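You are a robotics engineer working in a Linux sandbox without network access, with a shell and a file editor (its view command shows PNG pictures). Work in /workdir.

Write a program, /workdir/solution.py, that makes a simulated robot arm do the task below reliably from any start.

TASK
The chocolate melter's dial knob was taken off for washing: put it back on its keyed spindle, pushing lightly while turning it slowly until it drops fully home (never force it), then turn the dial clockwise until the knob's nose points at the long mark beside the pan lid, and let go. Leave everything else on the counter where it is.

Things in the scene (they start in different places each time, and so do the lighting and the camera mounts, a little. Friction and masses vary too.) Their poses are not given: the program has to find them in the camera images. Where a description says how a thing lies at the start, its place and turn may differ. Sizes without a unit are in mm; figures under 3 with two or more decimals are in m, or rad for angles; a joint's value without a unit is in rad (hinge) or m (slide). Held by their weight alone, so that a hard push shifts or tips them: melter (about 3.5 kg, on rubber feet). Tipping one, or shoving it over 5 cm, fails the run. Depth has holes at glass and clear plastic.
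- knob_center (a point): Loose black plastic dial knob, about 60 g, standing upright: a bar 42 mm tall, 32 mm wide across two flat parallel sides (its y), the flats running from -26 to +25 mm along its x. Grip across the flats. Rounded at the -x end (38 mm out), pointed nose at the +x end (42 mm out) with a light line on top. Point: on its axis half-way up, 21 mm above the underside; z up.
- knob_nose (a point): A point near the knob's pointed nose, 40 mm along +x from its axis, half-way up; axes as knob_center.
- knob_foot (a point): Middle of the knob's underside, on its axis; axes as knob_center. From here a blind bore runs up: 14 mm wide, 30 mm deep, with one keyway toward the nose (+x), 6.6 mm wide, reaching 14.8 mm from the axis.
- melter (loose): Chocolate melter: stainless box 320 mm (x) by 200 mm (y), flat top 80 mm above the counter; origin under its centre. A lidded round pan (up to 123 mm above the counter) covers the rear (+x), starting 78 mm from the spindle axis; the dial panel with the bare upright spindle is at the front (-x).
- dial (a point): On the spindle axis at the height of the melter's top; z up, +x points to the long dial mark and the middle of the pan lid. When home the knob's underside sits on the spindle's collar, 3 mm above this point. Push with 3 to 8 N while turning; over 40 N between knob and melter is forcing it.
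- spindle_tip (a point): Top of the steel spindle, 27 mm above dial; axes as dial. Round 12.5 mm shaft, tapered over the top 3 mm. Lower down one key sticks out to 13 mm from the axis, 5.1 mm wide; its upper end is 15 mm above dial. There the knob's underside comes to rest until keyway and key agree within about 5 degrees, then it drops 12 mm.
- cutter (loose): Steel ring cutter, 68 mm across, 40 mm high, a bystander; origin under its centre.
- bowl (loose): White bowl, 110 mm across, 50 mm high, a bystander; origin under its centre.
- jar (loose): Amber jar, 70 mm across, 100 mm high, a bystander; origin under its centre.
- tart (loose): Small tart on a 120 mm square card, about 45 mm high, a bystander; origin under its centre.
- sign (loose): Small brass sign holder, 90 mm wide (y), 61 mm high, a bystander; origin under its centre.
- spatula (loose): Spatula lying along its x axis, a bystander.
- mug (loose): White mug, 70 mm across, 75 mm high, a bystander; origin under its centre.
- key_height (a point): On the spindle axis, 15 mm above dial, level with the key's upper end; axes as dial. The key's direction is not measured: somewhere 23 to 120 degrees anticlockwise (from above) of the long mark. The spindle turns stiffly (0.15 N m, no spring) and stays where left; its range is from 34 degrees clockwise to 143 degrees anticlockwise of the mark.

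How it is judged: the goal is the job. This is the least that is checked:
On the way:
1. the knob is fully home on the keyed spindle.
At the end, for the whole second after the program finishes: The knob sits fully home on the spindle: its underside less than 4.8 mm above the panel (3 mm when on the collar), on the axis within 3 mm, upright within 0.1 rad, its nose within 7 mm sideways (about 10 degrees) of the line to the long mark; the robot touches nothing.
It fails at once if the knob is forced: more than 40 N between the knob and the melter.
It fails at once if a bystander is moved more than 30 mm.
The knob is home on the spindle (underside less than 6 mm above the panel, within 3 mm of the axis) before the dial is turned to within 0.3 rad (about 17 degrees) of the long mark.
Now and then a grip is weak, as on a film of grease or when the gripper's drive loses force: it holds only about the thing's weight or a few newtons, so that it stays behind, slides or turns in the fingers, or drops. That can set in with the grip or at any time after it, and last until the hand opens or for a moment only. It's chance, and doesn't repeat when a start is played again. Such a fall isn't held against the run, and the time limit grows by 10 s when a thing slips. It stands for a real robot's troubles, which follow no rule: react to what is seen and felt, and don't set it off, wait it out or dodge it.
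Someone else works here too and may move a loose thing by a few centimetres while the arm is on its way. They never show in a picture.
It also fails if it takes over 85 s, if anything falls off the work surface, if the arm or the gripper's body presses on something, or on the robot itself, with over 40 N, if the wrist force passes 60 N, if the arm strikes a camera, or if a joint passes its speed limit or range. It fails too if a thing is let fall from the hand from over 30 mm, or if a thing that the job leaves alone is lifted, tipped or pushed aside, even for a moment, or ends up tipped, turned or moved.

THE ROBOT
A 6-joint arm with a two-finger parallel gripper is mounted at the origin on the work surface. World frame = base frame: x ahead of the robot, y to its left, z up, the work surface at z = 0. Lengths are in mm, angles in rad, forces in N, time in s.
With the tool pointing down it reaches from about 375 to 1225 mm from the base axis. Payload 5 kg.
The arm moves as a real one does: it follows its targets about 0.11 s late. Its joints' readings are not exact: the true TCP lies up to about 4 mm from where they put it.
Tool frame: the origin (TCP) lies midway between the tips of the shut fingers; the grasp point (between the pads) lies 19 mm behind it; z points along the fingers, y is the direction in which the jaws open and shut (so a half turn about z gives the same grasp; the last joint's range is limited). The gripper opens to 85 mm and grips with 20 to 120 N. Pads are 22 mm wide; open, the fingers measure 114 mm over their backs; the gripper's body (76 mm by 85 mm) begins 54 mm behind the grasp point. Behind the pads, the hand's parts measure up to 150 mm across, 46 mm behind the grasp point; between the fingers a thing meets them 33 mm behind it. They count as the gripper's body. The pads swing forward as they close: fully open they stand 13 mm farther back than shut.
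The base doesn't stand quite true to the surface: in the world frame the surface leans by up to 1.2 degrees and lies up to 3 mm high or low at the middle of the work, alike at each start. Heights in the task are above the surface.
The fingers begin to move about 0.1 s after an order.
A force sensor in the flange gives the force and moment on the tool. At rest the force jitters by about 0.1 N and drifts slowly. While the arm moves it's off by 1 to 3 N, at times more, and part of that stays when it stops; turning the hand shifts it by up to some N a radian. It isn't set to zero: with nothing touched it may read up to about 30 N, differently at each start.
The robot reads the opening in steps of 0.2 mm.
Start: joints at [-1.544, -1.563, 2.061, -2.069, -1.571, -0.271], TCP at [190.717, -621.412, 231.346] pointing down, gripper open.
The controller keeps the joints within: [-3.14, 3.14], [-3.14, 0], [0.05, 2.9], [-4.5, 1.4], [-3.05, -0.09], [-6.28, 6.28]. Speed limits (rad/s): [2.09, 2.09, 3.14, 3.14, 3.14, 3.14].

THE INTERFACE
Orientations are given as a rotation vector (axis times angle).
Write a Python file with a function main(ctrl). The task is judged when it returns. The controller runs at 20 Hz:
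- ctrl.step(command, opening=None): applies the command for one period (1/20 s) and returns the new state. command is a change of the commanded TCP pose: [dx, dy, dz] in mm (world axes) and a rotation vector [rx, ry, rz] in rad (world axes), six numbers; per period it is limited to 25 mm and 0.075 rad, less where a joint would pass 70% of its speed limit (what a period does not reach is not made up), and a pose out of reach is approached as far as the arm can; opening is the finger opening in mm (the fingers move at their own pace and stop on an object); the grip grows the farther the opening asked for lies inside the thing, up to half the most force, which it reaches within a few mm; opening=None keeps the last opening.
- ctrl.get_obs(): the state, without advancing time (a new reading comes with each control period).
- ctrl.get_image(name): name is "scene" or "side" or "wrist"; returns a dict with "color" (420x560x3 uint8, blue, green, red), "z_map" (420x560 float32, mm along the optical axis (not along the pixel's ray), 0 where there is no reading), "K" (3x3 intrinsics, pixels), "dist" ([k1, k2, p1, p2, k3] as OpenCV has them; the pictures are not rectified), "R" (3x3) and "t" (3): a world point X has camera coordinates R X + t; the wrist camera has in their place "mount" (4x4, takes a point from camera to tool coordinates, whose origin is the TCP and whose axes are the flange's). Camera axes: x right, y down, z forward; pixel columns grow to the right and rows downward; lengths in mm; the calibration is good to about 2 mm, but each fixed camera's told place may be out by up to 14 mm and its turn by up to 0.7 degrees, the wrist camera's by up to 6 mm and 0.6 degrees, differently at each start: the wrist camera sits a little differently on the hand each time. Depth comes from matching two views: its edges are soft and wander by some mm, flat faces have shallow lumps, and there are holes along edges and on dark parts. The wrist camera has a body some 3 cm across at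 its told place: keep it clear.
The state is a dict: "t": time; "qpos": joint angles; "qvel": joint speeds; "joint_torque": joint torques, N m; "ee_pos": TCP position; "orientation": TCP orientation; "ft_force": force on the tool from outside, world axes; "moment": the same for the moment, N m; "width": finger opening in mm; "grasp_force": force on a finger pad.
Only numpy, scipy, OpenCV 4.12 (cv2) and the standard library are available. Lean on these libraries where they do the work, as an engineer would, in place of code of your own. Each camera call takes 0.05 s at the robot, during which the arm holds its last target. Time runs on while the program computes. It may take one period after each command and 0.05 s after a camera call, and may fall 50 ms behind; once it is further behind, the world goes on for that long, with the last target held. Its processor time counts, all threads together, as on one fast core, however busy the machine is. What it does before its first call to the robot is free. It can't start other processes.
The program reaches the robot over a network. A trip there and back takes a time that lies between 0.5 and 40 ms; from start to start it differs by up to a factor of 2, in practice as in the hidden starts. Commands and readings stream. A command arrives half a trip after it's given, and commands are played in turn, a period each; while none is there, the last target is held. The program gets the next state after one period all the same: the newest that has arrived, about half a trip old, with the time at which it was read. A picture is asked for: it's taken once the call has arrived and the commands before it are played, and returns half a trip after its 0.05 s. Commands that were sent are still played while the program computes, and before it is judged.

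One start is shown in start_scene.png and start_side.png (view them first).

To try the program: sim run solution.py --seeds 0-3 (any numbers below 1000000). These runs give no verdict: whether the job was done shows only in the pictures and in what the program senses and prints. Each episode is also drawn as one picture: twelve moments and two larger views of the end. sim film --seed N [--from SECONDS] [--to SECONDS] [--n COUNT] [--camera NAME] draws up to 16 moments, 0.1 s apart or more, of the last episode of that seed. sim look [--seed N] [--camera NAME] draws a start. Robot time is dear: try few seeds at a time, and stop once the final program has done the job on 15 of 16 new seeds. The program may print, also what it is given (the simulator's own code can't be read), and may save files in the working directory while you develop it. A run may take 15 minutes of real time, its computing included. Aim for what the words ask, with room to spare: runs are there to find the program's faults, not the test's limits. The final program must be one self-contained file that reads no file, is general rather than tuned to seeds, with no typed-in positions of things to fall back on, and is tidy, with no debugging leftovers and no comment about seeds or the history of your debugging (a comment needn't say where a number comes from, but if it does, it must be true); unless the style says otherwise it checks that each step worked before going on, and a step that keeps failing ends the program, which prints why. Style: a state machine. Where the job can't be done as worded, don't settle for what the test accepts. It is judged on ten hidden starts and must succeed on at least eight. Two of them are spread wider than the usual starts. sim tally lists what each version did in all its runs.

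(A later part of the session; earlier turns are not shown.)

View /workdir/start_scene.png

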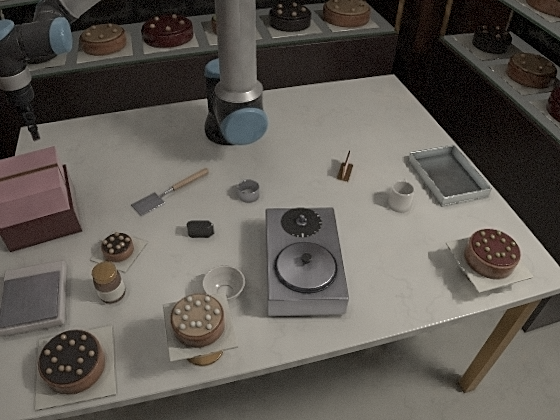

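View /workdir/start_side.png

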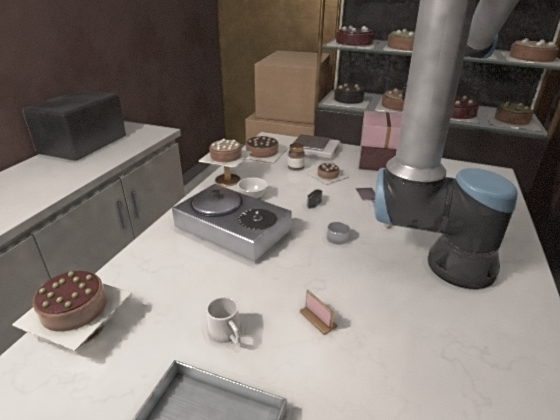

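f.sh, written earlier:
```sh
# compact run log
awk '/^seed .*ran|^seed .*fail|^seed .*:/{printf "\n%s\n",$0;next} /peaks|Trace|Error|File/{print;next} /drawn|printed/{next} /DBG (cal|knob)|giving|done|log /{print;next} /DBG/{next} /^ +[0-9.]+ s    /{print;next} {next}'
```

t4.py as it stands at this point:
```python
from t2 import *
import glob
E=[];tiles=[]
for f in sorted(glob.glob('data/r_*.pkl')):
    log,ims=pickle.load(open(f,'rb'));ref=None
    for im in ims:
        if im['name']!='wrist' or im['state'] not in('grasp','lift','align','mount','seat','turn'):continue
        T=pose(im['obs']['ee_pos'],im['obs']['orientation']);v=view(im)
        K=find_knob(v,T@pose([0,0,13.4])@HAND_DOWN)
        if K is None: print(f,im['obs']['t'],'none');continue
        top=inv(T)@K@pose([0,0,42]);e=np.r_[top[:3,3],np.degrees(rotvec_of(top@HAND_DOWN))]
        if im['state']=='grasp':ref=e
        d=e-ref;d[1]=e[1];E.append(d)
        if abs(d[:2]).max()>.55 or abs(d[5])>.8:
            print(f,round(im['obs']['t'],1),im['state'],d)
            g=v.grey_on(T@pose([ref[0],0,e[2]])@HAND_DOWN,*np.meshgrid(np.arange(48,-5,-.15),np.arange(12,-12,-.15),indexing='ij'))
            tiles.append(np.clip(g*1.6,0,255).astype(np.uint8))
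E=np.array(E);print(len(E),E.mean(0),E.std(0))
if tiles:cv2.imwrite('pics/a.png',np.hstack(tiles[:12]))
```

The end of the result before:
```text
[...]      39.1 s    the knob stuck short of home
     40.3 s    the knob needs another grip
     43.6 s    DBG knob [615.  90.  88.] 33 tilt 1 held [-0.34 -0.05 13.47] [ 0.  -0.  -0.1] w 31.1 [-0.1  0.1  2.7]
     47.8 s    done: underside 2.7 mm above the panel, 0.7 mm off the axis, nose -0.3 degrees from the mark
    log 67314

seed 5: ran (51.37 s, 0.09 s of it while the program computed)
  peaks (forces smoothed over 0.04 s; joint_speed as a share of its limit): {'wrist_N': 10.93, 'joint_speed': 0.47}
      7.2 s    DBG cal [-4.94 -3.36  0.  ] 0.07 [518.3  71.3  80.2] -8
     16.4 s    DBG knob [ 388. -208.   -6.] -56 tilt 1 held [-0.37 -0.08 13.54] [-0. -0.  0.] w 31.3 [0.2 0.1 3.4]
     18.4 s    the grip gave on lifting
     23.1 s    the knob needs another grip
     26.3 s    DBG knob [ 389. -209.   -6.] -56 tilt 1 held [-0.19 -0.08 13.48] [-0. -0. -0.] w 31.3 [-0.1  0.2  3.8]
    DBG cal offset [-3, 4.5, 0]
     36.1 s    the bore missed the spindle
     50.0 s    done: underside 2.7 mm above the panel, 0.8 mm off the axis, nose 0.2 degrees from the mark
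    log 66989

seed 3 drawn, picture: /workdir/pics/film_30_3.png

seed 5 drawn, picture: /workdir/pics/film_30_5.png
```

```bash
cd /workdir; cat > b.sh <<'E'
cat p1_vision.py p2_job.py | grep -v DBG > solution.py; cat p1_vision.py p2_job.py harness.txt > dev.py
E
sh b.sh; sim run solution.py --seeds 100-107 | tee run1.txt | sh f.sh | grep -v '^$'
```

```text
seed 100: ran (46.63 s)
  peaks (forces smoothed over 0.04 s; joint_speed as a share of its limit): {'wrist_N': 12.02, 'joint_speed': 0.55}
     45.3 s    done: underside 2.8 mm above the panel, 0.5 mm off the axis, nose -0.1 degrees from the mark
seed 101: ran (39.45 s)
  peaks (forces smoothed over 0.04 s; joint_speed as a share of its limit): {'wrist_N': 10.89, 'joint_speed': 0.47}
     38.1 s    done: underside 2.7 mm above the panel, 0.3 mm off the axis, nose -0.7 degrees from the mark
seed 102: ran (42.78 s)
  peaks (forces smoothed over 0.04 s; joint_speed as a share of its limit): {'wrist_N': 12.26, 'joint_speed': 0.52}; upsets: ['knob was moved 26 mm at 1.5 s']
     41.5 s    done: underside 2.4 mm above the panel, 0.5 mm off the axis, nose -0.3 degrees from the mark
seed 103: ran (46.83 s)
  peaks (forces smoothed over 0.04 s; joint_speed as a share of its limit): {'wrist_N': 11.82, 'joint_speed': 0.45}; upsets: ['knob was moved 18 mm at 8.9 s']
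     45.5 s    done: underside 2.6 mm above the panel, 0.7 mm off the axis, nose -0.7 degrees from the mark
seed 104: ran (46.13 s)
  peaks (forces smoothed over 0.04 s; joint_speed as a share of its limit): {'wrist_N': 12.09, 'joint_speed': 0.5}
     17.6 s    the grip gave on lifting
     19.5 s    the knob needs another grip
     44.8 s    done: underside 2.5 mm above the panel, 0.4 mm off the axis, nose -0.9 degrees from the mark
seed 105: ran (43.93 s, 0.06 s of it while the program computed)
  peaks (forces smoothed over 0.04 s; joint_speed as a share of its limit): {'wrist_N': 11.43, 'joint_speed': 0.52}; upsets: ['knob was moved 29 mm at 10.7 s']
     12.7 s    the knob has moved
     16.2 s    the grip gave on lifting
     17.6 s    the knob needs another grip
     42.6 s    done: underside 2.6 mm above the panel, 0.6 mm off the axis, nose -0.6 degrees from the mark
seed 106: ran (45.79 s, 0.05 s of it while the program computed)
  peaks (forces smoothed over 0.04 s; joint_speed as a share of its limit): {'wrist_N': 12.04, 'joint_speed': 0.58}
     44.5 s    done: underside 2.5 mm above the panel, 0.7 mm off the axis, nose -0.1 degrees from the mark
seed 107: ran (44.83 s, 0.05 s of it while the program computed)
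  peaks (forces smoothed over 0.04 s; joint_speed as a share of its limit): {'wrist_N': 12.73, 'joint_speed': 0.43}
     43.5 s    done: underside 2.8 mm above the panel, 0.6 mm off the axis, nose -1.2 degrees from the mark
seed 100 drawn, picture: /workdir/pics/film_38_100.png
seed 101 drawn, picture: /workdir/pics/film_38_101.png
seed 102 drawn, picture: /workdir/pics/film_38_102.png
seed 103 drawn, picture: /workdir/pics/film_38_103.png
seed 104 drawn, picture: /workdir/pics/film_38_104.png
seed 105 drawn, picture: /workdir/pics/film_38_105.png
seed 106 drawn, picture: /workdir/pics/film_38_106.png
seed 107 drawn, picture: /workdir/pics/film_38_107.png
```

```bash
cd /workdir; sed -n '/the arm$/,$p' solution.py; python3 - <<'E'
import cv2,numpy as np
t=[cv2.resize(cv2.imread(f'pics/film_38_{s}.png')[675:,:600],None,fx=.75,fy=.75) for s in range(100,108)]
cv2.imwrite('pics/a.png',np.vstack([np.hstack(t[:4]),np.hstack(t[4:])]))
E
```

View /workdir/pics/a.png

```text
# ---------------------------------------------------------------- the arm

PERIOD = 0.05
HAND_DOWN = pose(rotvec=[np.pi, 0, 0])


class Arm:
    """Keeps the commanded tool pose and offers moves, grips and pictures."""

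    def __init__(self, ctrl):
        self.ctrl = ctrl
        self.state = ctrl.get_obs()
        self.target = self.tool
        self.camera_fix = np.eye(4)

    @property
    def tool(self):
        return pose(self.state["ee_pos"], self.state["orientation"])

    @property
    def force(self):
        return np.asarray(self.state["ft_force"])

    def step(self, target, opening=None):
        """One period towards a pose, kept within what the controller passes on."""
        shift, turn = target[:3, 3] - self.target[:3, 3], rotvec_of(target @ inv(self.target))
        share = 1 / max(1, np.linalg.norm(shift) / 24, np.linalg.norm(turn) / 0.072)
        self.state = self.ctrl.step(share * np.r_[shift, turn], opening)
        self.target = pose(self.target[:3, 3] + share * shift, rotvec_of(pose(rotvec=share * turn) @ self.target))

    def hold(self, periods, opening=None):
        """Stand still; returns the mean force."""
        forces = []
        for _ in range(periods):
            self.step(self.target, opening)
            forces.append(self.force)
        return np.mean(forces, axis=0)

    def settle(self):
        for _ in range(12):
            self.hold(1)
            distance, angle = difference(self.target, self.tool)
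            if distance < 0.15 and angle < 0.001:
                return
        if distance > 1.5 or angle > 0.01:  # the controller cut a command short
            self.target = self.tool

    def move(self, goal, speed=250.0, turn_rate=1.3, unwind=False, stop=None):
        """Straight, smooth move. Returns False if stop() ended it early."""
        start = self.target
        shift = goal[:3, 3] - start[:3, 3]
        turn = wrap(yaw_of(goal) - yaw_of(start))
        last_joint = self.state["qpos"][5] - turn
        if unwind and abs(last_joint) > 3.8:
            turn += np.sign(last_joint) * 2 * np.pi
        lean = rotvec_of(inv(pose(rotvec=turn * UP) @ start) @ goal)
        distance = np.linalg.norm(shift)
        duration = 1.5 * max(distance / speed, (abs(turn) + np.linalg.norm(lean)) / turn_rate)
        duration = max(duration, np.sqrt(distance / 200), PERIOD)
        for s in np.linspace(0, 1, int(np.ceil(duration / PERIOD)) + 1)[1:]:
            s = s * s * (3 - 2 * s)
            target = pose(rotvec=s * turn * UP) @ start @ pose(rotvec=s * lean)
            target[:3, 3] = start[:3, 3] + s * shift
            self.step(target)
            if stop and stop():
                return False
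        self.settle()
        return True

    def rise_to(self, z, **options):
        if self.target[2, 3] >= z - 1:
            return True
        return self.move(pose((z - self.target[2, 3]) * UP) @ self.target, **options)

    def set_fingers(self, opening):
        """Order an opening and wait until the fingers have stopped."""
        self.hold(5, opening)
        for _ in range(25):
            width = self.state["width"]
            self.hold(2)
            if abs(self.state["width"] - width) < 0.3:
                return

    def look(self):
        for _ in range(10):
            if np.abs(self.state["qvel"]).max() > 0.03:
                self.hold(1)
        image = self.ctrl.get_image("wrist")
        self.state = self.ctrl.get_obs()
        return View(image, self.tool @ self.camera_fix @ image["mount"])

    def look_from(self, name):
        image = self.ctrl.get_image(name)
        return View(image, inv(pose(image["t"], Rotation.from_matrix(image["R"]).as_rotvec())))


# ---------------------------------------------------------------- the job

TRAVEL_Z = 230.0
LOOK_Z = 200.0
GRIP_HEIGHTS = (13.0, 25.0)     # TCP above the knob's underside: usual, and beside something tall
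OPEN, SHUT = 52.0, 20.0
FIRM_GRIP = 25.0
HOVER_HEIGHT = TIP_HEIGHT + 12
CARRY_HEIGHT = 58.0             # knob's underside above the panel; clears the pan
SEAT_PUSH, DIAL_PUSH = 6.0, 5.0
SWEEP_FROM, SWEEP_BACK, SWEEP_TO = np.radians([14.0, 21.0, 128.0])
SWEEP_RATE = np.radians(13.0)
DIAL_RATE = np.radians(26.0)
KEY_PLAY = np.radians(4.0)
MAX_FAILURES = 5


class Abort(Exception):
    """The job cannot be finished."""


class Job:
    """Each state is a method that does one step, checks it and returns the next state."""

    def __init__(self, ctrl):
        self.arm = Arm(ctrl)
        self.dial = None        # dial pose in the world
        self.knob = None        # knob pose in the world when last seen
        self.held = None        # knob pose in the tool frame while it is gripped
        self.pick_place = None
        self.surroundings = np.zeros((0, 3))
        self.force_offset = np.zeros(3)
        self.turning_offset = np.zeros(3)
        self.failures = Counter()
        self.state = self.survey

    def run(self):
        while self.state is not None:
            self.say(self.state.__name__)
            self.state = self.state()

    def say(self, text):
        print(f"{self.arm.state['t']:5.1f} s  {text}")

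    def failed(self, why, then):
        """Count a failure of the current state and go on with `then`, or give up."""
        name = self.state.__name__
        self.failures[name] += 1
        if self.failures[name] >= MAX_FAILURES:
            raise Abort(f"{name} keeps failing: {why}")
        self.say(f"  {why}")
        return then

    # ----- seeing

    def fresh_turn(self):
        """A turn of the hand that gives each retry of a state another viewpoint."""
        return -0.4 * self.failures[self.state.__name__]

    def observe(self):
        """Update the knob and the dial from one wrist picture; says which were seen."""
        view = self.arm.look()
        expected = self.knob if self.held is None else self.arm.tool @ self.held
        knob, dial = find_knob(view, expected), find_dial(view, self.dial)
        if knob is not None:
            if tilt_of(inv(self.dial) @ knob) < 0.025:  # within the depth's error of upright
                middle = np.array([0, 0, KNOB_HEIGHT])
                knob = frame(apply(knob, middle), self.dial[:3, 2], knob[:3, 0]) @ pose(-middle)
            self.knob = knob
        if dial is not None:
            self.dial = frame(dial[:3, 3], self.dial[:3, 2], dial[:3, 0])
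        if self.arm.tool[2, 3] > LOOK_Z - 10:
            points = view.sample()
            self.surroundings = points[points[:, 2] < LOOK_Z - 40]
        return knob is not None, dial is not None

    def sees_knob(self):
        return self.observe()[0]

    def on_spindle(self):
        tip = apply(inv(self.knob) @ self.dial, [0, 0, TIP_HEIGHT])
        return np.hypot(*tip[:2]) < 4 and tip[2] > 3 and tilt_of(self.knob) < 0.4

    def is_home(self):
        knob = inv(self.dial) @ self.knob
        return self.on_spindle() and knob[2, 3] < HOME_HEIGHT + 1.2 and tilt_of(knob) < 0.07

    def nose_angle(self):
        return yaw_of(inv(self.dial) @ self.knob)

    def slipped(self):
        """Compare the knob just seen with where it was in the hand, and take on its new place."""
        before, self.held = self.held, inv(self.arm.tool) @ self.knob
        distance, angle = difference(before, self.held)
        return distance > 2.5 or angle > 0.06

    # ----- feeling

    def gripping(self):
        return abs(self.arm.state["width"] - KNOB_WIDTH) < 3

    def firm(self):
        return self.gripping() and self.arm.state["grasp_force"] > FIRM_GRIP

    def tare(self):
        self.force_offset = self.arm.hold(4) - self.arm.tool[:3, :3] @ self.turning_offset

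    def contact(self):
        """Force on the hand since the last tare, in the dial's axes."""
        force = self.arm.force - self.force_offset - self.arm.tool[:3, :3] @ self.turning_offset
        return self.dial[:3, :3].T @ force

    # ----- moving

    def travel(self, goal):
        self.arm.rise_to(goal[2, 3])
        over = goal.copy()
        over[2, 3] = max(goal[2, 3], min(self.arm.target[2, 3], LOOK_Z - 50))
        self.arm.move(over, speed=450, unwind=True)
        if over[2, 3] > goal[2, 3]:
            self.arm.move(goal)

    def grip_pose(self, above=0.0):
        """Tool pose for the grip, high enough for the knuckles to clear what stands near."""
        x, y, z = apply(inv(self.knob), self.surroundings).T
        beside = (np.abs(x) < 35) & (np.abs(y) > 30) & (np.abs(y) < 78)
        needed = z[beside] - np.interp(np.abs(y[beside]), [40, 70], [28, 56])
        height = np.clip(np.sort(needed)[-5] if len(needed) > 5 else 0, *GRIP_HEIGHTS)
        return self.knob @ pose([0, 0, height + above]) @ HAND_DOWN

    def tool_for(self, height, angle, x=0.0):
        """Tool pose that holds the knob upright at a place in the dial frame."""
        return self.dial @ pose([x, 0, height], angle * UP) @ inv(self.held)

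    def aim(self):
        """Commanded pose of the held knob in the dial frame."""
        return inv(self.dial) @ self.arm.target @ self.held

    def press(self, turn_rate, sink_rate, push=SEAT_PUSH):
        """One period of pushing lightly, turning about the knob's axis and giving way sideways."""
        force = self.contact()
        side = np.linalg.norm(force[:2])
        give = force[:2] / max(side, 1) * np.clip(0.3 * (side - 3), 0, 3)
        rise = np.interp(force[2], [1.2, 2.5, push, push + 5, push + 15], [-sink_rate, -0.5, 0, 1, 6])
        knob = self.aim() @ pose(rotvec=PERIOD * turn_rate * UP)
        self.arm.step(self.dial @ pose(PERIOD * np.r_[give, rise]) @ knob @ inv(self.held))

    def sink_to(self, stop_height):
        """Lower the knob until it rests on something or has passed the expected stop."""
        resting = 0
        for _ in range(200):
            gap = self.aim()[2, 3] - stop_height
            self.press(0, 4.5 if gap > 1 else 2)
            resting = resting + 1 if self.contact()[2] > 3 else 0
            if resting >= (5 if gap < 1 else 25) or gap < -3.5:
                return

    def turn_to(self, goal):
        """Turn the seated knob to an angle; stops early if the grip gives."""
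        rate = 0.06
        for _ in range(200):
            left = goal - yaw_of(self.aim())
            if abs(left) < 0.003 or not self.firm():
                return
            rate = min(rate + 0.015, DIAL_RATE, 4 * abs(left) + 0.04)
            self.press(np.sign(left) * rate, 1, DIAL_PUSH)

    # ----- states

    def survey(self):
        """Find the melter with the fixed cameras."""
        for name in ("scene", "side"):
            dial = spot_dial(self.arm.look_from(name))
            if dial is not None:
                self.dial = dial
                return self.calibrate_on_dial
        return self.failed("the melter is not in view", self.survey)

    def calibrate_on_dial(self):
        """See the dial at three turns of the hand: gives its pose and the camera's and sensor's offsets."""
        arm = self.arm
        arm.camera_fix = np.eye(4)
        arm.rise_to(TRAVEL_Z)
        self.travel(self.dial @ pose([0, 0, 140], self.fresh_turn() * UP) @ HAND_DOWN)
        centre = find_dial(arm.look(), self.dial)
        if centre is None:
            return self.failed("the dial is not where the melter was seen", self.survey)
        sightings, forces = [], []
        for angle in self.fresh_turn() + np.array([0.0, 1.05, 2.1]):
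            arm.move(frame(centre[:3, 3], UP, centre[:3, 0]) @ pose([0, 0, 70], angle * UP) @ HAND_DOWN)
            forces.append(arm.hold(2))
            dial = find_dial(arm.look(), centre)
            if dial is None:
                return self.failed("lost sight of the dial", self.survey)
            sightings.append((arm.tool, dial))
        arm.camera_fix, self.dial, disagreement = calibrate(sightings)
        if disagreement > 0.5:
            return self.failed("the views of the dial disagree", self.calibrate_on_dial)
        # Part of the force sensor's offset turns with the hand.
        A = np.vstack([np.hstack([np.eye(2), tool[:2, :2]]) for tool, _ in sightings])
        self.turning_offset[:2] = np.linalg.lstsq(A, np.array(forces)[:, :2].ravel(), rcond=None)[0][2:]
        return self.seek_knob

    def seek_knob(self):
        """Visit the likeliest dark things until the wrist camera recognises the knob."""
        spots = [spot for name in ("scene", "side") for spot in spot_knobs(self.arm.look_from(name))]
        places = []
        for _, xy in sorted(spots, key=lambda spot: spot[0]):
            if 330 < np.hypot(*xy) < 1000 and all(np.linalg.norm(xy - other) > 90 for other in places):
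                places.append(xy)
        for xy in places[:3] + [self.dial[:2, 3]]:
            reachable = xy * max(1, 420 / np.hypot(*xy))
            self.travel(frame([*reachable, TRAVEL_Z], UP, heading(yaw_of(self.dial) + 0.8 + self.fresh_turn())) @ HAND_DOWN)
            if self.sees_knob():
                return self.approach
        return self.failed("no upright knob is to be seen", self.seek_knob)

    def approach(self):
        """Bring the open fingers just over the knob and see that it is still there."""
        arm = self.arm
        arm.hold(1, OPEN)
        goal = self.grip_pose(45)
        distance, angle = difference(arm.target, goal)
        if distance > 45 or angle > 0.6:
            over = goal.copy()
            over[2, 3] = max(goal[2, 3], self.dial[2, 3] + 60)
            self.travel(over)
        arm.move(goal, speed=200)
        if not self.sees_knob():
            return self.failed("the knob has gone", self.inspect)
        distance, angle = difference(goal, self.grip_pose(45))
        if distance > 6 or angle > 0.15:
            return self.failed("the knob has moved", self.approach)
        return self.grasp

    def grasp(self):
        """Grip the knob across its flats, on its axis."""
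        arm = self.arm
        arm.move(self.grip_pose(42))
        self.tare()
        if not arm.move(self.grip_pose(), speed=45, stop=lambda: self.contact()[2] > 6):
            arm.move(self.grip_pose(45))
            return self.failed("the fingers met something", self.approach)
        self.tare()
        arm.set_fingers(SHUT)
        if not (self.gripping() and self.sees_knob()):
            return self.failed("the knob is not between the fingers", self.let_go)
        if not self.firm():
            return self.failed("the grip is weak", self.let_go)
        self.held = inv(arm.tool) @ self.knob
        if self.on_spindle():
            return self.turn if self.is_home() else self.straighten
        self.pick_place = self.knob
        return self.lift

    def lift(self):
        """Raise the knob to carrying height, seeing on the way that it comes along."""
        arm = self.arm
        for z in (arm.target[2, 3] + 15, self.tool_for(CARRY_HEIGHT, 0)[2, 3]):
            arm.rise_to(z, speed=180, stop=lambda: not self.firm())
            if not self.gripping():
                return self.failed("the knob has left the fingers", self.let_go)
            if not self.firm() or not self.sees_knob() or self.slipped():
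                return self.failed("the grip gave on lifting", self.set_down)
        return self.carry

    def carry(self):
        """Take the knob over the spindle."""
        if self.arm.move(self.tool_for(CARRY_HEIGHT, SWEEP_FROM), speed=300, unwind=True,
                         stop=lambda: not self.gripping()):
            return self.align
        return self.failed("the knob fell", self.let_go)

    def align(self):
        """See the knob and the dial in one picture and put the bore over the spindle."""
        dial_known = False
        for _ in range(5):
            knob_seen, dial_seen = self.observe()
            dial_known |= dial_seen
            if not self.gripping():
                return self.failed("the knob fell", self.let_go)
            if not knob_seen or tilt_of(inv(self.arm.tool) @ self.knob @ HAND_DOWN) > 0.45:
                return self.failed("the knob has swung in the fingers", self.set_down)
            if self.slipped():
                self.say("  the knob has shifted in the fingers")
            knob = inv(self.dial) @ self.knob
            off_axis = np.hypot(*knob[:2, 3])
            if not dial_known:
                self.arm.move(self.tool_for(CARRY_HEIGHT + 30, self.fresh_turn(), x=-45))
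            elif off_axis < 1.5 and knob[2, 3] < HOVER_HEIGHT + 2:
                self.arm.move(self.tool_for(TIP_HEIGHT + 3, SWEEP_FROM))
                return self.mount
            else:
                self.arm.move(self.tool_for(HOVER_HEIGHT if off_axis < 10 else CARRY_HEIGHT, SWEEP_FROM))
        return self.failed("cannot line the knob up with the spindle", self.align)

    def straighten(self):
        """Stand a knob that was left leaning on the key upright, just clear of it."""
        goal = self.tool_for(KEY_HEIGHT + 2.5, self.nose_angle())
        if self.arm.move(goal, speed=12, turn_rate=0.25, stop=lambda: np.linalg.norm(self.contact()) > 15):
            return self.mount
        return self.failed("the knob binds on the spindle", self.let_go)

    def mount(self):
        """Lower the bore over the spindle until the knob rests on the key."""
        self.tare()
        self.sink_to(KEY_HEIGHT)
        if not (self.gripping() and self.sees_knob()):
            return self.failed("the knob is not in the hand", self.let_go)
        slipped = self.slipped()
        if not self.on_spindle():
            self.arm.move(pose((CARRY_HEIGHT - self.aim()[2, 3]) * UP) @ self.arm.target)
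            return self.failed("the bore missed the spindle", self.align)
        if slipped or not self.firm():
            return self.failed("the grip gave", self.let_go)
        return self.seat

    def seat(self):
        """Push lightly and turn slowly until the keyway meets the key, then follow the knob home.

        The search runs anticlockwise first, so that catching the key cannot carry
        the spindle towards the mark before the knob is home.
        """
        dropped = max(self.aim()[2, 3], KEY_HEIGHT - 1) - 1.5
        for end, rate in ((SWEEP_TO, SWEEP_RATE), (SWEEP_BACK, -0.7 * SWEEP_RATE)):
            for _ in range(400):
                if self.aim()[2, 3] < dropped or not self.firm() or (end - yaw_of(self.aim())) * rate <= 0:
                    break
                self.press(rate if 2 < self.contact()[2] < 10 else rate / 4, 3)
        if not self.firm():
            return self.failed("the grip gave", self.let_go)
        if self.aim()[2, 3] >= dropped:
            return self.failed("the knob did not drop", self.let_go)
        self.sink_to(HOME_HEIGHT)
        if not self.sees_knob() or self.slipped():
            return self.failed("the knob slid in the fingers", self.let_go)
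        if not self.is_home():
            return self.failed("the knob stuck short of home", self.let_go)
        return self.turn

    def turn(self):
        """Turn the nose to the long mark, ending mid-way in the key's play so that it cannot spring back."""
        self.turn_to(-KEY_PLAY)
        self.turn_to(0)
        self.arm.hold(4)
        if not (self.gripping() and self.sees_knob()) or self.slipped():
            return self.failed("the knob turned in the fingers", self.let_go)
        if abs(self.nose_angle()) > np.radians(2):
            return self.failed("the nose is not on the mark yet", self.turn if self.firm() else self.let_go)
        return self.let_go

    def set_down(self):
        """Stand the knob back where it was picked up, seeing on the way how low it hangs."""
        arm = self.arm
        over = self.pick_place @ inv(self.held)
        over[2, 3] = arm.target[2, 3]
        if difference(over, arm.target)[0] > 10:
            arm.move(over, speed=300, unwind=True, stop=lambda: not self.gripping())
        for clearance, speed in ((30, 150), (1.5, 30)):
            if self.gripping() and self.sees_knob():
                self.held = inv(arm.tool) @ self.knob
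            elif clearance < 10:
                speed = 6
            goal = pose(clearance * UP) @ self.pick_place @ inv(self.held)
            if self.gripping() and goal[2, 3] < arm.target[2, 3]:
                self.tare()
                arm.move(goal, speed=speed, stop=lambda: self.contact()[2] > 5 or not self.gripping())
        return self.let_go

    def let_go(self):
        """Open the hand and back off upwards."""
        self.arm.set_fingers(OPEN)
        self.held = None
        self.arm.move(pose(45 * UP) @ self.arm.target, speed=150)
        return self.inspect

    def inspect(self):
        """With the hand clear, see where the knob is: done, or to be gripped again."""
        if not self.sees_knob():
            self.arm.rise_to(TRAVEL_Z + 30)
            if not self.sees_knob():
                return self.failed("the knob is not under the hand", self.seek_knob)
        if not (self.is_home() and abs(self.nose_angle()) < np.radians(5)):
            return self.failed("the knob needs another grip", self.approach)
        x, y, z = (inv(self.dial) @ self.knob)[:3, 3]
        self.say(f"  done: underside {z:.1f} mm above the panel, {np.hypot(x, y):.1f} mm off the axis, "
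                 f"nose {np.degrees(self.nose_angle()):.1f} degrees from the mark")
        return None


def main(ctrl):
    job = Job(ctrl)
    try:
        job.run()
    except Abort as reason:
        job.say(f"giving up: {reason}")
```

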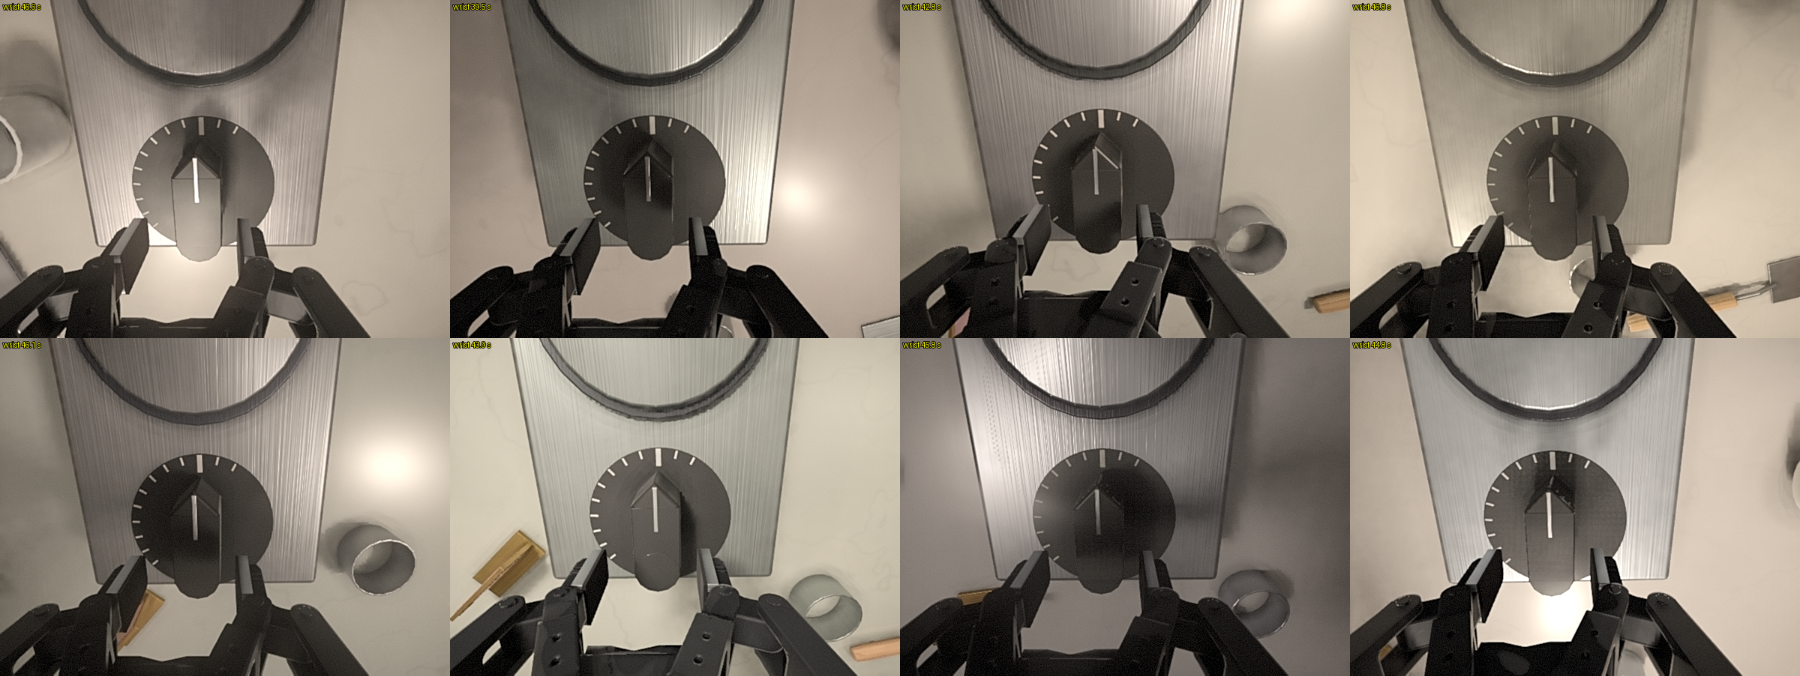

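```bash
cd /workdir; sed -n '/wrist camera$/,/the arm$/p' solution.py | sed -n '75,200p'; grep -n -i -E 'dbg|seed|pickle|open\(' solution.py; python3 - <<'E'
import ast,re
s=open('solution.py').read();t=ast.parse(s)
names=[n.name for n in ast.walk(t) if isinstance(n,ast.FunctionDef)]+[x.id for n in t.body if isinstance(n,ast.Assign) for x in ast.walk(n.targets[0]) if isinstance(x,ast.Name)]
print('unused',[n for n in names if len(re.findall(r'\b'+n+r'\b',s))<2])
E
sim run solution.py --seeds 108-115 | tee run2.txt | sh f.sh | grep -v '^$'
```

```text
    disc = fit_disc(view, panel @ pose([*rough_disc_centre(view, panel), 0]))
    mark = None if disc is None else find_mark(view, disc)
    return None if mark is None else disc @ pose(rotvec=mark * UP)


def on_knob_top(x, y, inset):
    """Mask of the points that lie at least `inset` inside the knob's outline."""
    radius = KNOB_WIDTH / 2
    behind = np.minimum(x - KNOB_REAR - radius, 0)
    return (np.hypot(behind, y) < radius - inset) & (x + np.abs(y) < KNOB_NOSE - 1.4 * inset)


def flat_faces(view):
    """(pose, length, width) of the small, roughly level faces in the depth picture."""
    weight = view.valid.astype(np.float32)
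    shrink = lambda image: cv2.GaussianBlur(image, (0, 0), 1.5)[::2, ::2]
    cover = shrink(weight)
    points = shrink(view.points * weight[..., None]) / np.maximum(cover, 1e-3)[..., None]
    normals = np.cross(np.gradient(points, axis=0), np.gradient(points, axis=1))
    level = (np.abs(normals[..., 2]) > 0.77 * np.linalg.norm(normals, axis=2)) & (cover > 0.3)
    level = cv2.morphologyEx(level.astype(np.uint8), cv2.MORPH_OPEN, np.ones((3, 3)))
    for blob in blobs(level, 80):
        patch = points[blob]
        if np.ptp(patch, axis=0).max() > 110:
            continue
        axes = np.linalg.svd(patch - patch.mean(axis=0), full_matrices=False)[2]
        face = fit_plane(patch, frame(patch.mean(axis=0), axes[2] * np.sign(axes[2, 2]), axes[0]), (3, 2))
        if face is not None:
            local = apply(inv(face), patch)
            centre, length, width, angle = bounding_box(local[:, :2])
            yield face @ pose([*centre, 0], angle * UP), length, width


def find_line(view, top):
    """Search round a guess of the knob top's pose for the light line: (contrast, pose)."""
    grid = 0.5
    x, y = np.meshgrid(np.arange(-6, 52, grid), np.arange(-12, 12.1, grid), indexing="ij")
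    best = (0.0, top)
    for turn in np.radians(np.arange(-12, 13, 3)):
        trial = top @ pose(rotvec=turn * UP)
        shade = cv2.blur(np.log(view.grey_on(trial, x, y) + 10), (3, 1))
        ridge = shade[:, 6:-6] - np.maximum(shade[:, :-12], shade[:, 12:])
        score = ndimage.uniform_filter1d(np.clip(ridge, -0.3, 0.6), int(LINE_LENGTH / grid), axis=0, mode="constant")
        i, j = np.unravel_index(score.argmax(), score.shape)
        if score[i, j] > best[0]:
            best = (score[i, j], trial @ pose([x[i, 0] - LINE_MIDDLE, y[0, j + 6], 0]))
    return best


def centre_on_line(view, top):
    """The knob top's pose `top` shifted and turned to agree exactly with the light line."""
    grid = 0.2
    along, across = np.arange(0, 46, grid), np.linspace(-4, 4, 41)
    rows = (along > 11) & (along < 34)
    for _ in range(2):
        shade = view.grey_on(top, *np.meshgrid(along, across, indexing="ij")) + 5
        beside = cv2.blur(shade, (3, 9))[:, [1, -2]].max(axis=1, keepdims=True)
        light = np.clip(shade / beside, 1.15, 1.6) - 1.149  # capped, so that glints count no more than paint
        slope, offset = np.polyfit(along[rows], light[rows] @ across / light[rows].sum(axis=1), 1)
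        top = top @ pose([0, offset, 0], np.arctan(slope) * UP)
    rise = ndimage.gaussian_filter1d(np.log(shade[:, 15:26] + 20).mean(axis=1), 3, order=1)
    span = round(LINE_LENGTH / grid)
    start = along[np.argmax(rise[:-span] - rise[span:])]
    return top @ pose([start + LINE_LENGTH / 2 - LINE_MIDDLE, 0, 0])


def fit_knob(view, top):
    """Knob pose from a guess of its top's pose, if a raised flat face with the line is there."""
    points = view.sample(2)
    points = points[np.linalg.norm(points - top[:3, 3], axis=1) < 60]
    for reach in (10, 4):
        local = apply(inv(top), points)
        near = on_knob_top(local[:, 0], local[:, 1], 4) & (np.abs(local[:, 2]) < reach)
        top = fit_plane(points[near], top, (4, 2, 1.2))
        if top is None:
            return None
        if reach > 4:
            contrast, top = find_line(view, top)
            if contrast < 0.12:
                return None
        top = centre_on_line(view, top)
    x, y = np.meshgrid(np.arange(-48.0, 53), np.arange(-26.0, 27))
    height = view.height_on(top, x, y)
    inside = height[on_knob_top(x, y, 3)]
    around = height[on_knob_top(x, y, -10) & ~on_knob_top(x, y, -5)]
    flat = np.mean(np.abs(inside) < 1.5) > 0.35 and np.mean(inside < -5) < 0.05
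    raised = np.mean(around < -10) > 0.25 and np.mean(np.abs(around) < 2) < 0.25
    return top @ pose([0, 0, -KNOB_HEIGHT]) if flat and raised else None


def find_knob(view, expected=None):
    """Pose of the knob, loose or in the hand, if its top is in view; else None."""
    knob = None if expected is None else fit_knob(view, expected @ pose([0, 0, KNOB_HEIGHT]))
    if knob is not None:
        return knob
    for face, length, width in flat_faces(view):
        if 45 < length < 90 and 15 < width < 42:
            for turn in (0, np.pi):
                knob = fit_knob(view, face @ pose(rotvec=turn * UP))
                if knob is not None:
                    return knob
    return None


def calibrate(sightings):
    """Camera correction from (tool pose, dial pose) pairs taken at different hand turns.

    Returns the correction (tool frame), the dial pose and the worst disagreement.
    """
    def corrected(c):
        fix = pose([c[0], c[1], 0], [c[2] / 100, c[3] / 100, 0])
        return fix, np.array([tool @ fix @ inv(tool) @ dial for tool, dial in sightings])

    def scatter(c):
        dials = corrected(c)[1]
        features = np.hstack([dials[:, :3, 3], 100 * dials[:, :2, 2]])
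        return (features - features.mean(axis=0)).ravel()

    fit = optimize.least_squares(scatter, np.zeros(4))
    fix, dials = corrected(fit.x)
    mean = dials.mean(axis=0)
    return fix, frame(mean[:3, 3], mean[:3, 2], mean[:3, 0]), np.abs(fit.fun).max()


# ---------------------------------------------------------------- the arm
unused ['main']
seed 108: ran (37.57 s)
  peaks (forces smoothed over 0.04 s; joint_speed as a share of its limit): {'wrist_N': 8.82, 'joint_speed': 0.54}; upsets: ['knob was moved 27 mm at 1.2 s']
     36.3 s    done: underside 2.7 mm above the panel, 0.8 mm off the axis, nose -0.1 degrees from the mark
seed 109: ran (44.35 s)
  peaks (forces smoothed over 0.04 s; joint_speed as a share of its limit): {'wrist_N': 12.22, 'joint_speed': 0.48}
     43.0 s    done: underside 2.8 mm above the panel, 0.2 mm off the axis, nose 0.0 degrees from the mark
seed 110: ran (38.68 s)
  peaks (forces smoothed over 0.04 s; joint_speed as a share of its limit): {'wrist_N': 11.75, 'joint_speed': 0.49}
     37.4 s    done: underside 2.8 mm above the panel, 0.5 mm off the axis, nose -0.9 degrees from the mark
seed 111: ran (42.84 s)
  peaks (forces smoothed over 0.04 s; joint_speed as a share of its limit): {'wrist_N': 12.04, 'joint_speed': 0.57}
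     41.5 s    done: underside 2.8 mm above the panel, 0.3 mm off the axis, nose -0.5 degrees from the mark
seed 112: ran (38.2 s, 0.1 s of it while the program computed)
  peaks (forces smoothed over 0.04 s; joint_speed as a share of its limit): {'wrist_N': 7.52, 'joint_speed': 0.56}
     36.9 s    done: underside 2.7 mm above the panel, 0.7 mm off the axis, nose 0.1 degrees from the mark
seed 113: ran (40.88 s, 0.07 s of it while the program computed)
  peaks (forces smoothed over 0.04 s; joint_speed as a share of its limit): {'wrist_N': 12.3, 'joint_speed': 0.49}
     39.6 s    done: underside 2.7 mm above the panel, 0.5 mm off the axis, nose -0.3 degrees from the mark
seed 114: ran (57.85 s)
  peaks (forces smoothed over 0.04 s; joint_speed as a share of its limit): {'wrist_N': 10.19, 'joint_speed': 0.59}
     23.6 s    the grip gave on lifting
     27.7 s    the knob needs another grip
     56.5 s    done: underside 2.9 mm above the panel, 0.7 mm off the axis, nose -0.5 degrees from the mark
seed 115: ran (34.25 s)
  peaks (forces smoothed over 0.04 s; joint_speed as a share of its limit): {'wrist_N': 10.81, 'joint_speed': 0.49}
     33.0 s    done: underside 2.8 mm above the panel, 0.8 mm off the axis, nose -0.1 degrees from the mark
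seed 108 drawn, picture: /workdir/pics/film_46_108.png
seed 109 drawn, picture: /workdir/pics/film_46_109.png
seed 110 drawn, picture: /workdir/pics/film_46_110.png
seed 111 drawn, picture: /workdir/pics/film_46_111.png
seed 112 drawn, picture: /workdir/pics/film_46_112.png
seed 113 drawn, picture: /workdir/pics/film_46_113.png
seed 114 drawn, picture: /workdir/pics/film_46_114.png
seed 115 drawn, picture: /workdir/pics/film_46_115.png
```

```bash
cd /workdir; sim tally solution.py | tail -25; sed -n '/^seed 114: /,/^seed 115: /p' run2.txt | head -16; python3 - <<'E'
import cv2,numpy as np
t=[cv2.resize(cv2.imread(f'pics/film_46_{s}.png')[675:],None,fx=.7,fy=.7) for s in range(108,116)]
cv2.imwrite('pics/a.png',np.vstack([np.hstack(t[i:i+2]) for i in range(0,8,2)]))
E
```

View /workdir/pics/a.png

View /workdir/pics/film_46_114.png

```text
version 1, probe0.py: 6 runs, on seeds 0-5; peak wrist force 0 N, highest fall 0 mm, largest shift of a thing to be left alone 0 mm
version 2, probe1.py: 3 runs, on seeds 0-1,4; peak wrist force 3 N, highest fall 0 mm, largest shift of a thing to be left alone 0 mm
version 3, dev.py: 1 runs, on seeds 1; peak wrist force 9 N, highest fall 8 mm, largest shift of a thing to be left alone 0 mm
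version 4, dev.py: 6 runs, on seeds 0,2-6; peak wrist force 15 N, highest fall 0 mm, largest shift of a thing to be left alone 0 mm
version 5, dev.py: 6 runs, on seeds 3,7-11; peak wrist force 15 N, highest fall 0 mm, largest shift of a thing to be left alone 0 mm
version 6, deva.py: 2 runs, on seeds 0,4; peak wrist force 14 N, highest fall 0 mm, largest shift of a thing to be left alone 0 mm
version 7, devb.py: 4 runs, on seeds 1,5-6,10; peak wrist force 46 N, highest fall 109 mm, largest shift of a thing to be left alone 10 mm
version 8, devc.py: 2 runs, on seeds 3,5; peak wrist force 12 N, highest fall 4 mm, largest shift of a thing to be left alone 0 mm
version 9, solution.py as it stands: 16 runs, on seeds 100-115; peak wrist force 13 N, highest fall 0 mm, largest shift of a thing to be left alone 0 mm
seed 114: ran (57.85 s)
  peaks (forces smoothed over 0.04 s; joint_speed as a share of its limit): {'wrist_N': 10.19, 'joint_speed': 0.59}
  printed:
      0.0 s  survey
      0.0 s  calibrate_on_dial
      7.4 s  seek_knob
     13.8 s  approach
     19.8 s  grasp
     22.6 s  lift
     23.6 s    the grip gave on lifting
     23.6 s  set_down
     26.5 s  let_go
     27.7 s  inspect
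     27.7 s    the knob needs another grip
     27.7 s  approach
     28.2 s  grasp
```

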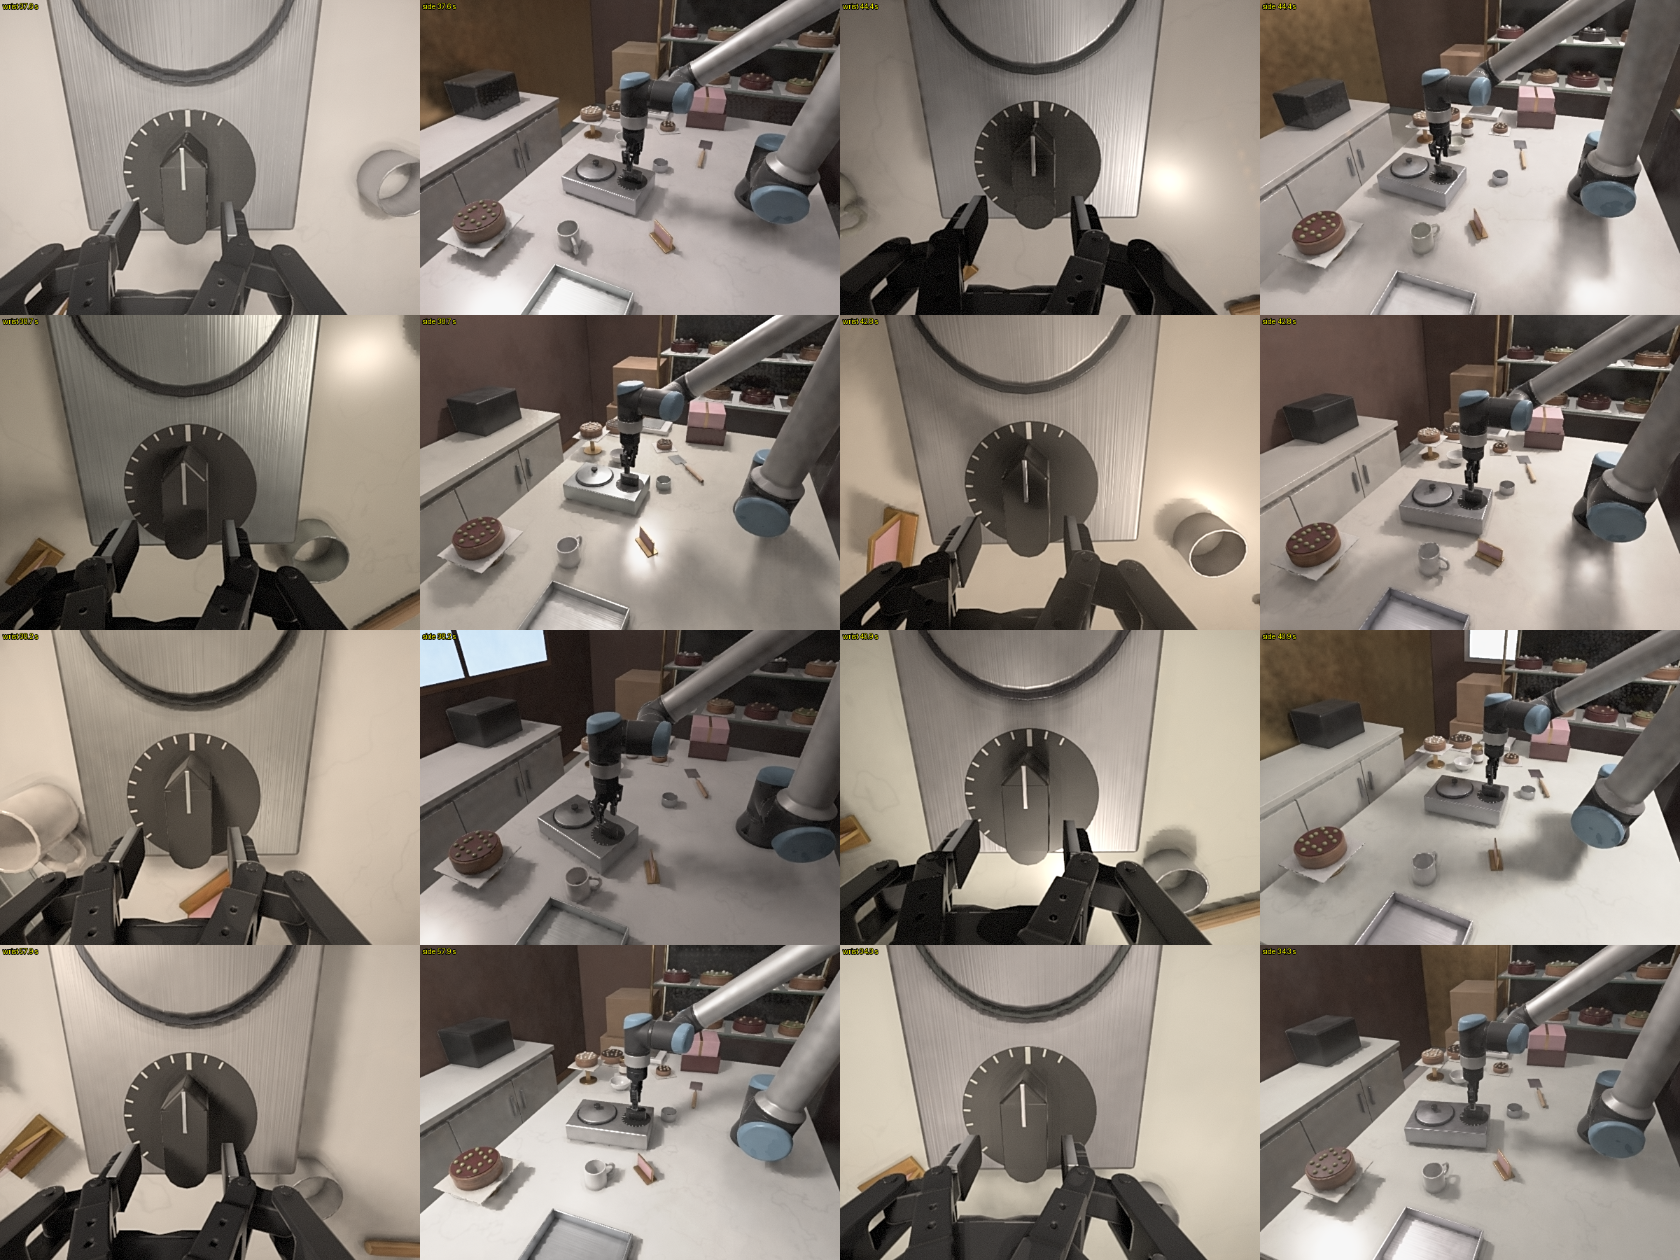

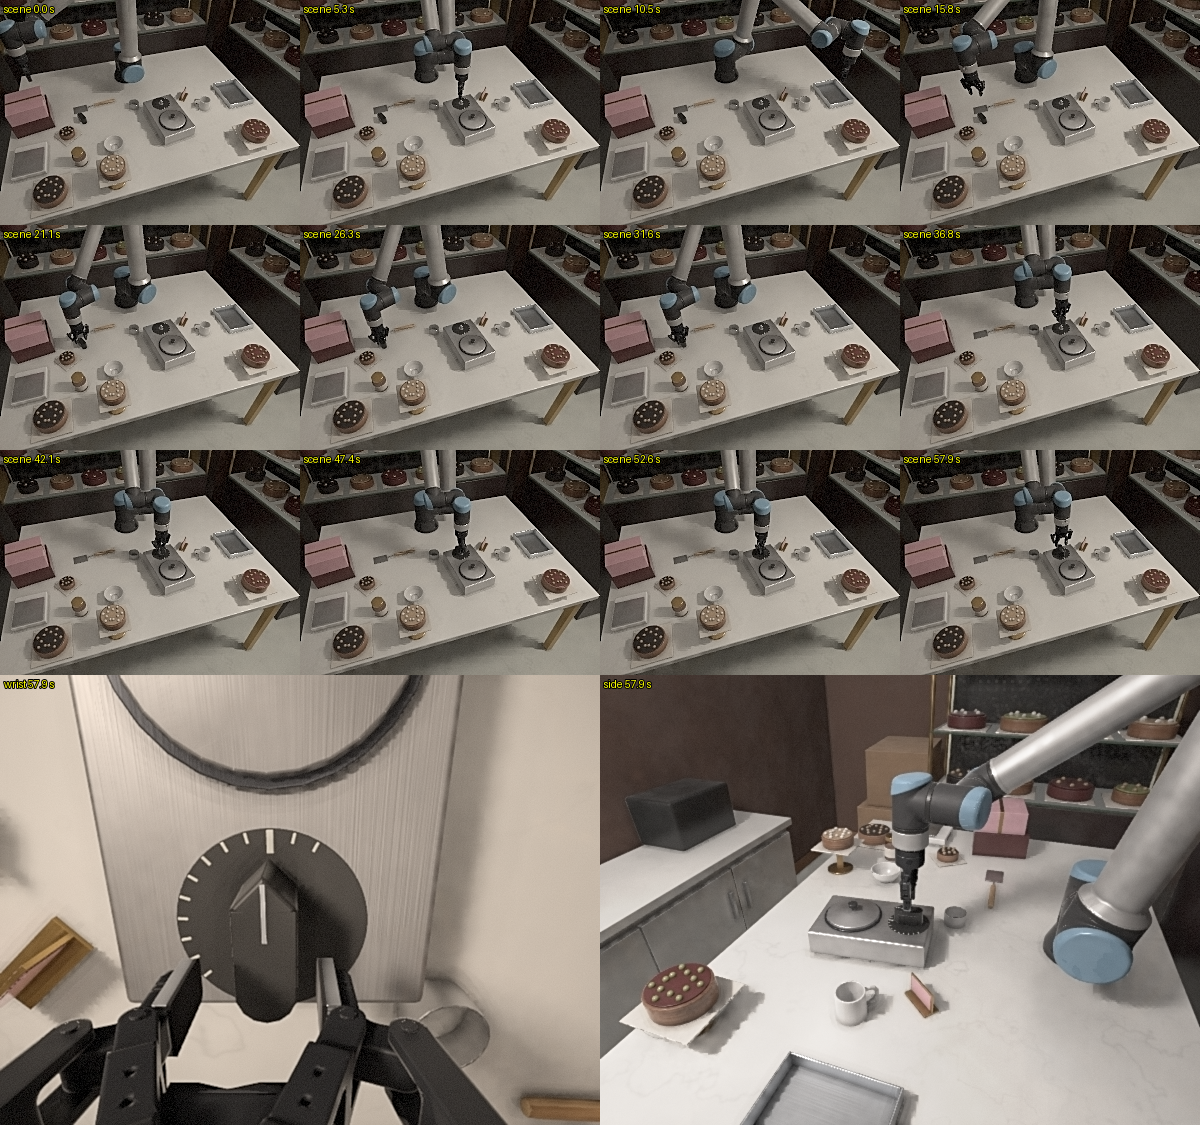

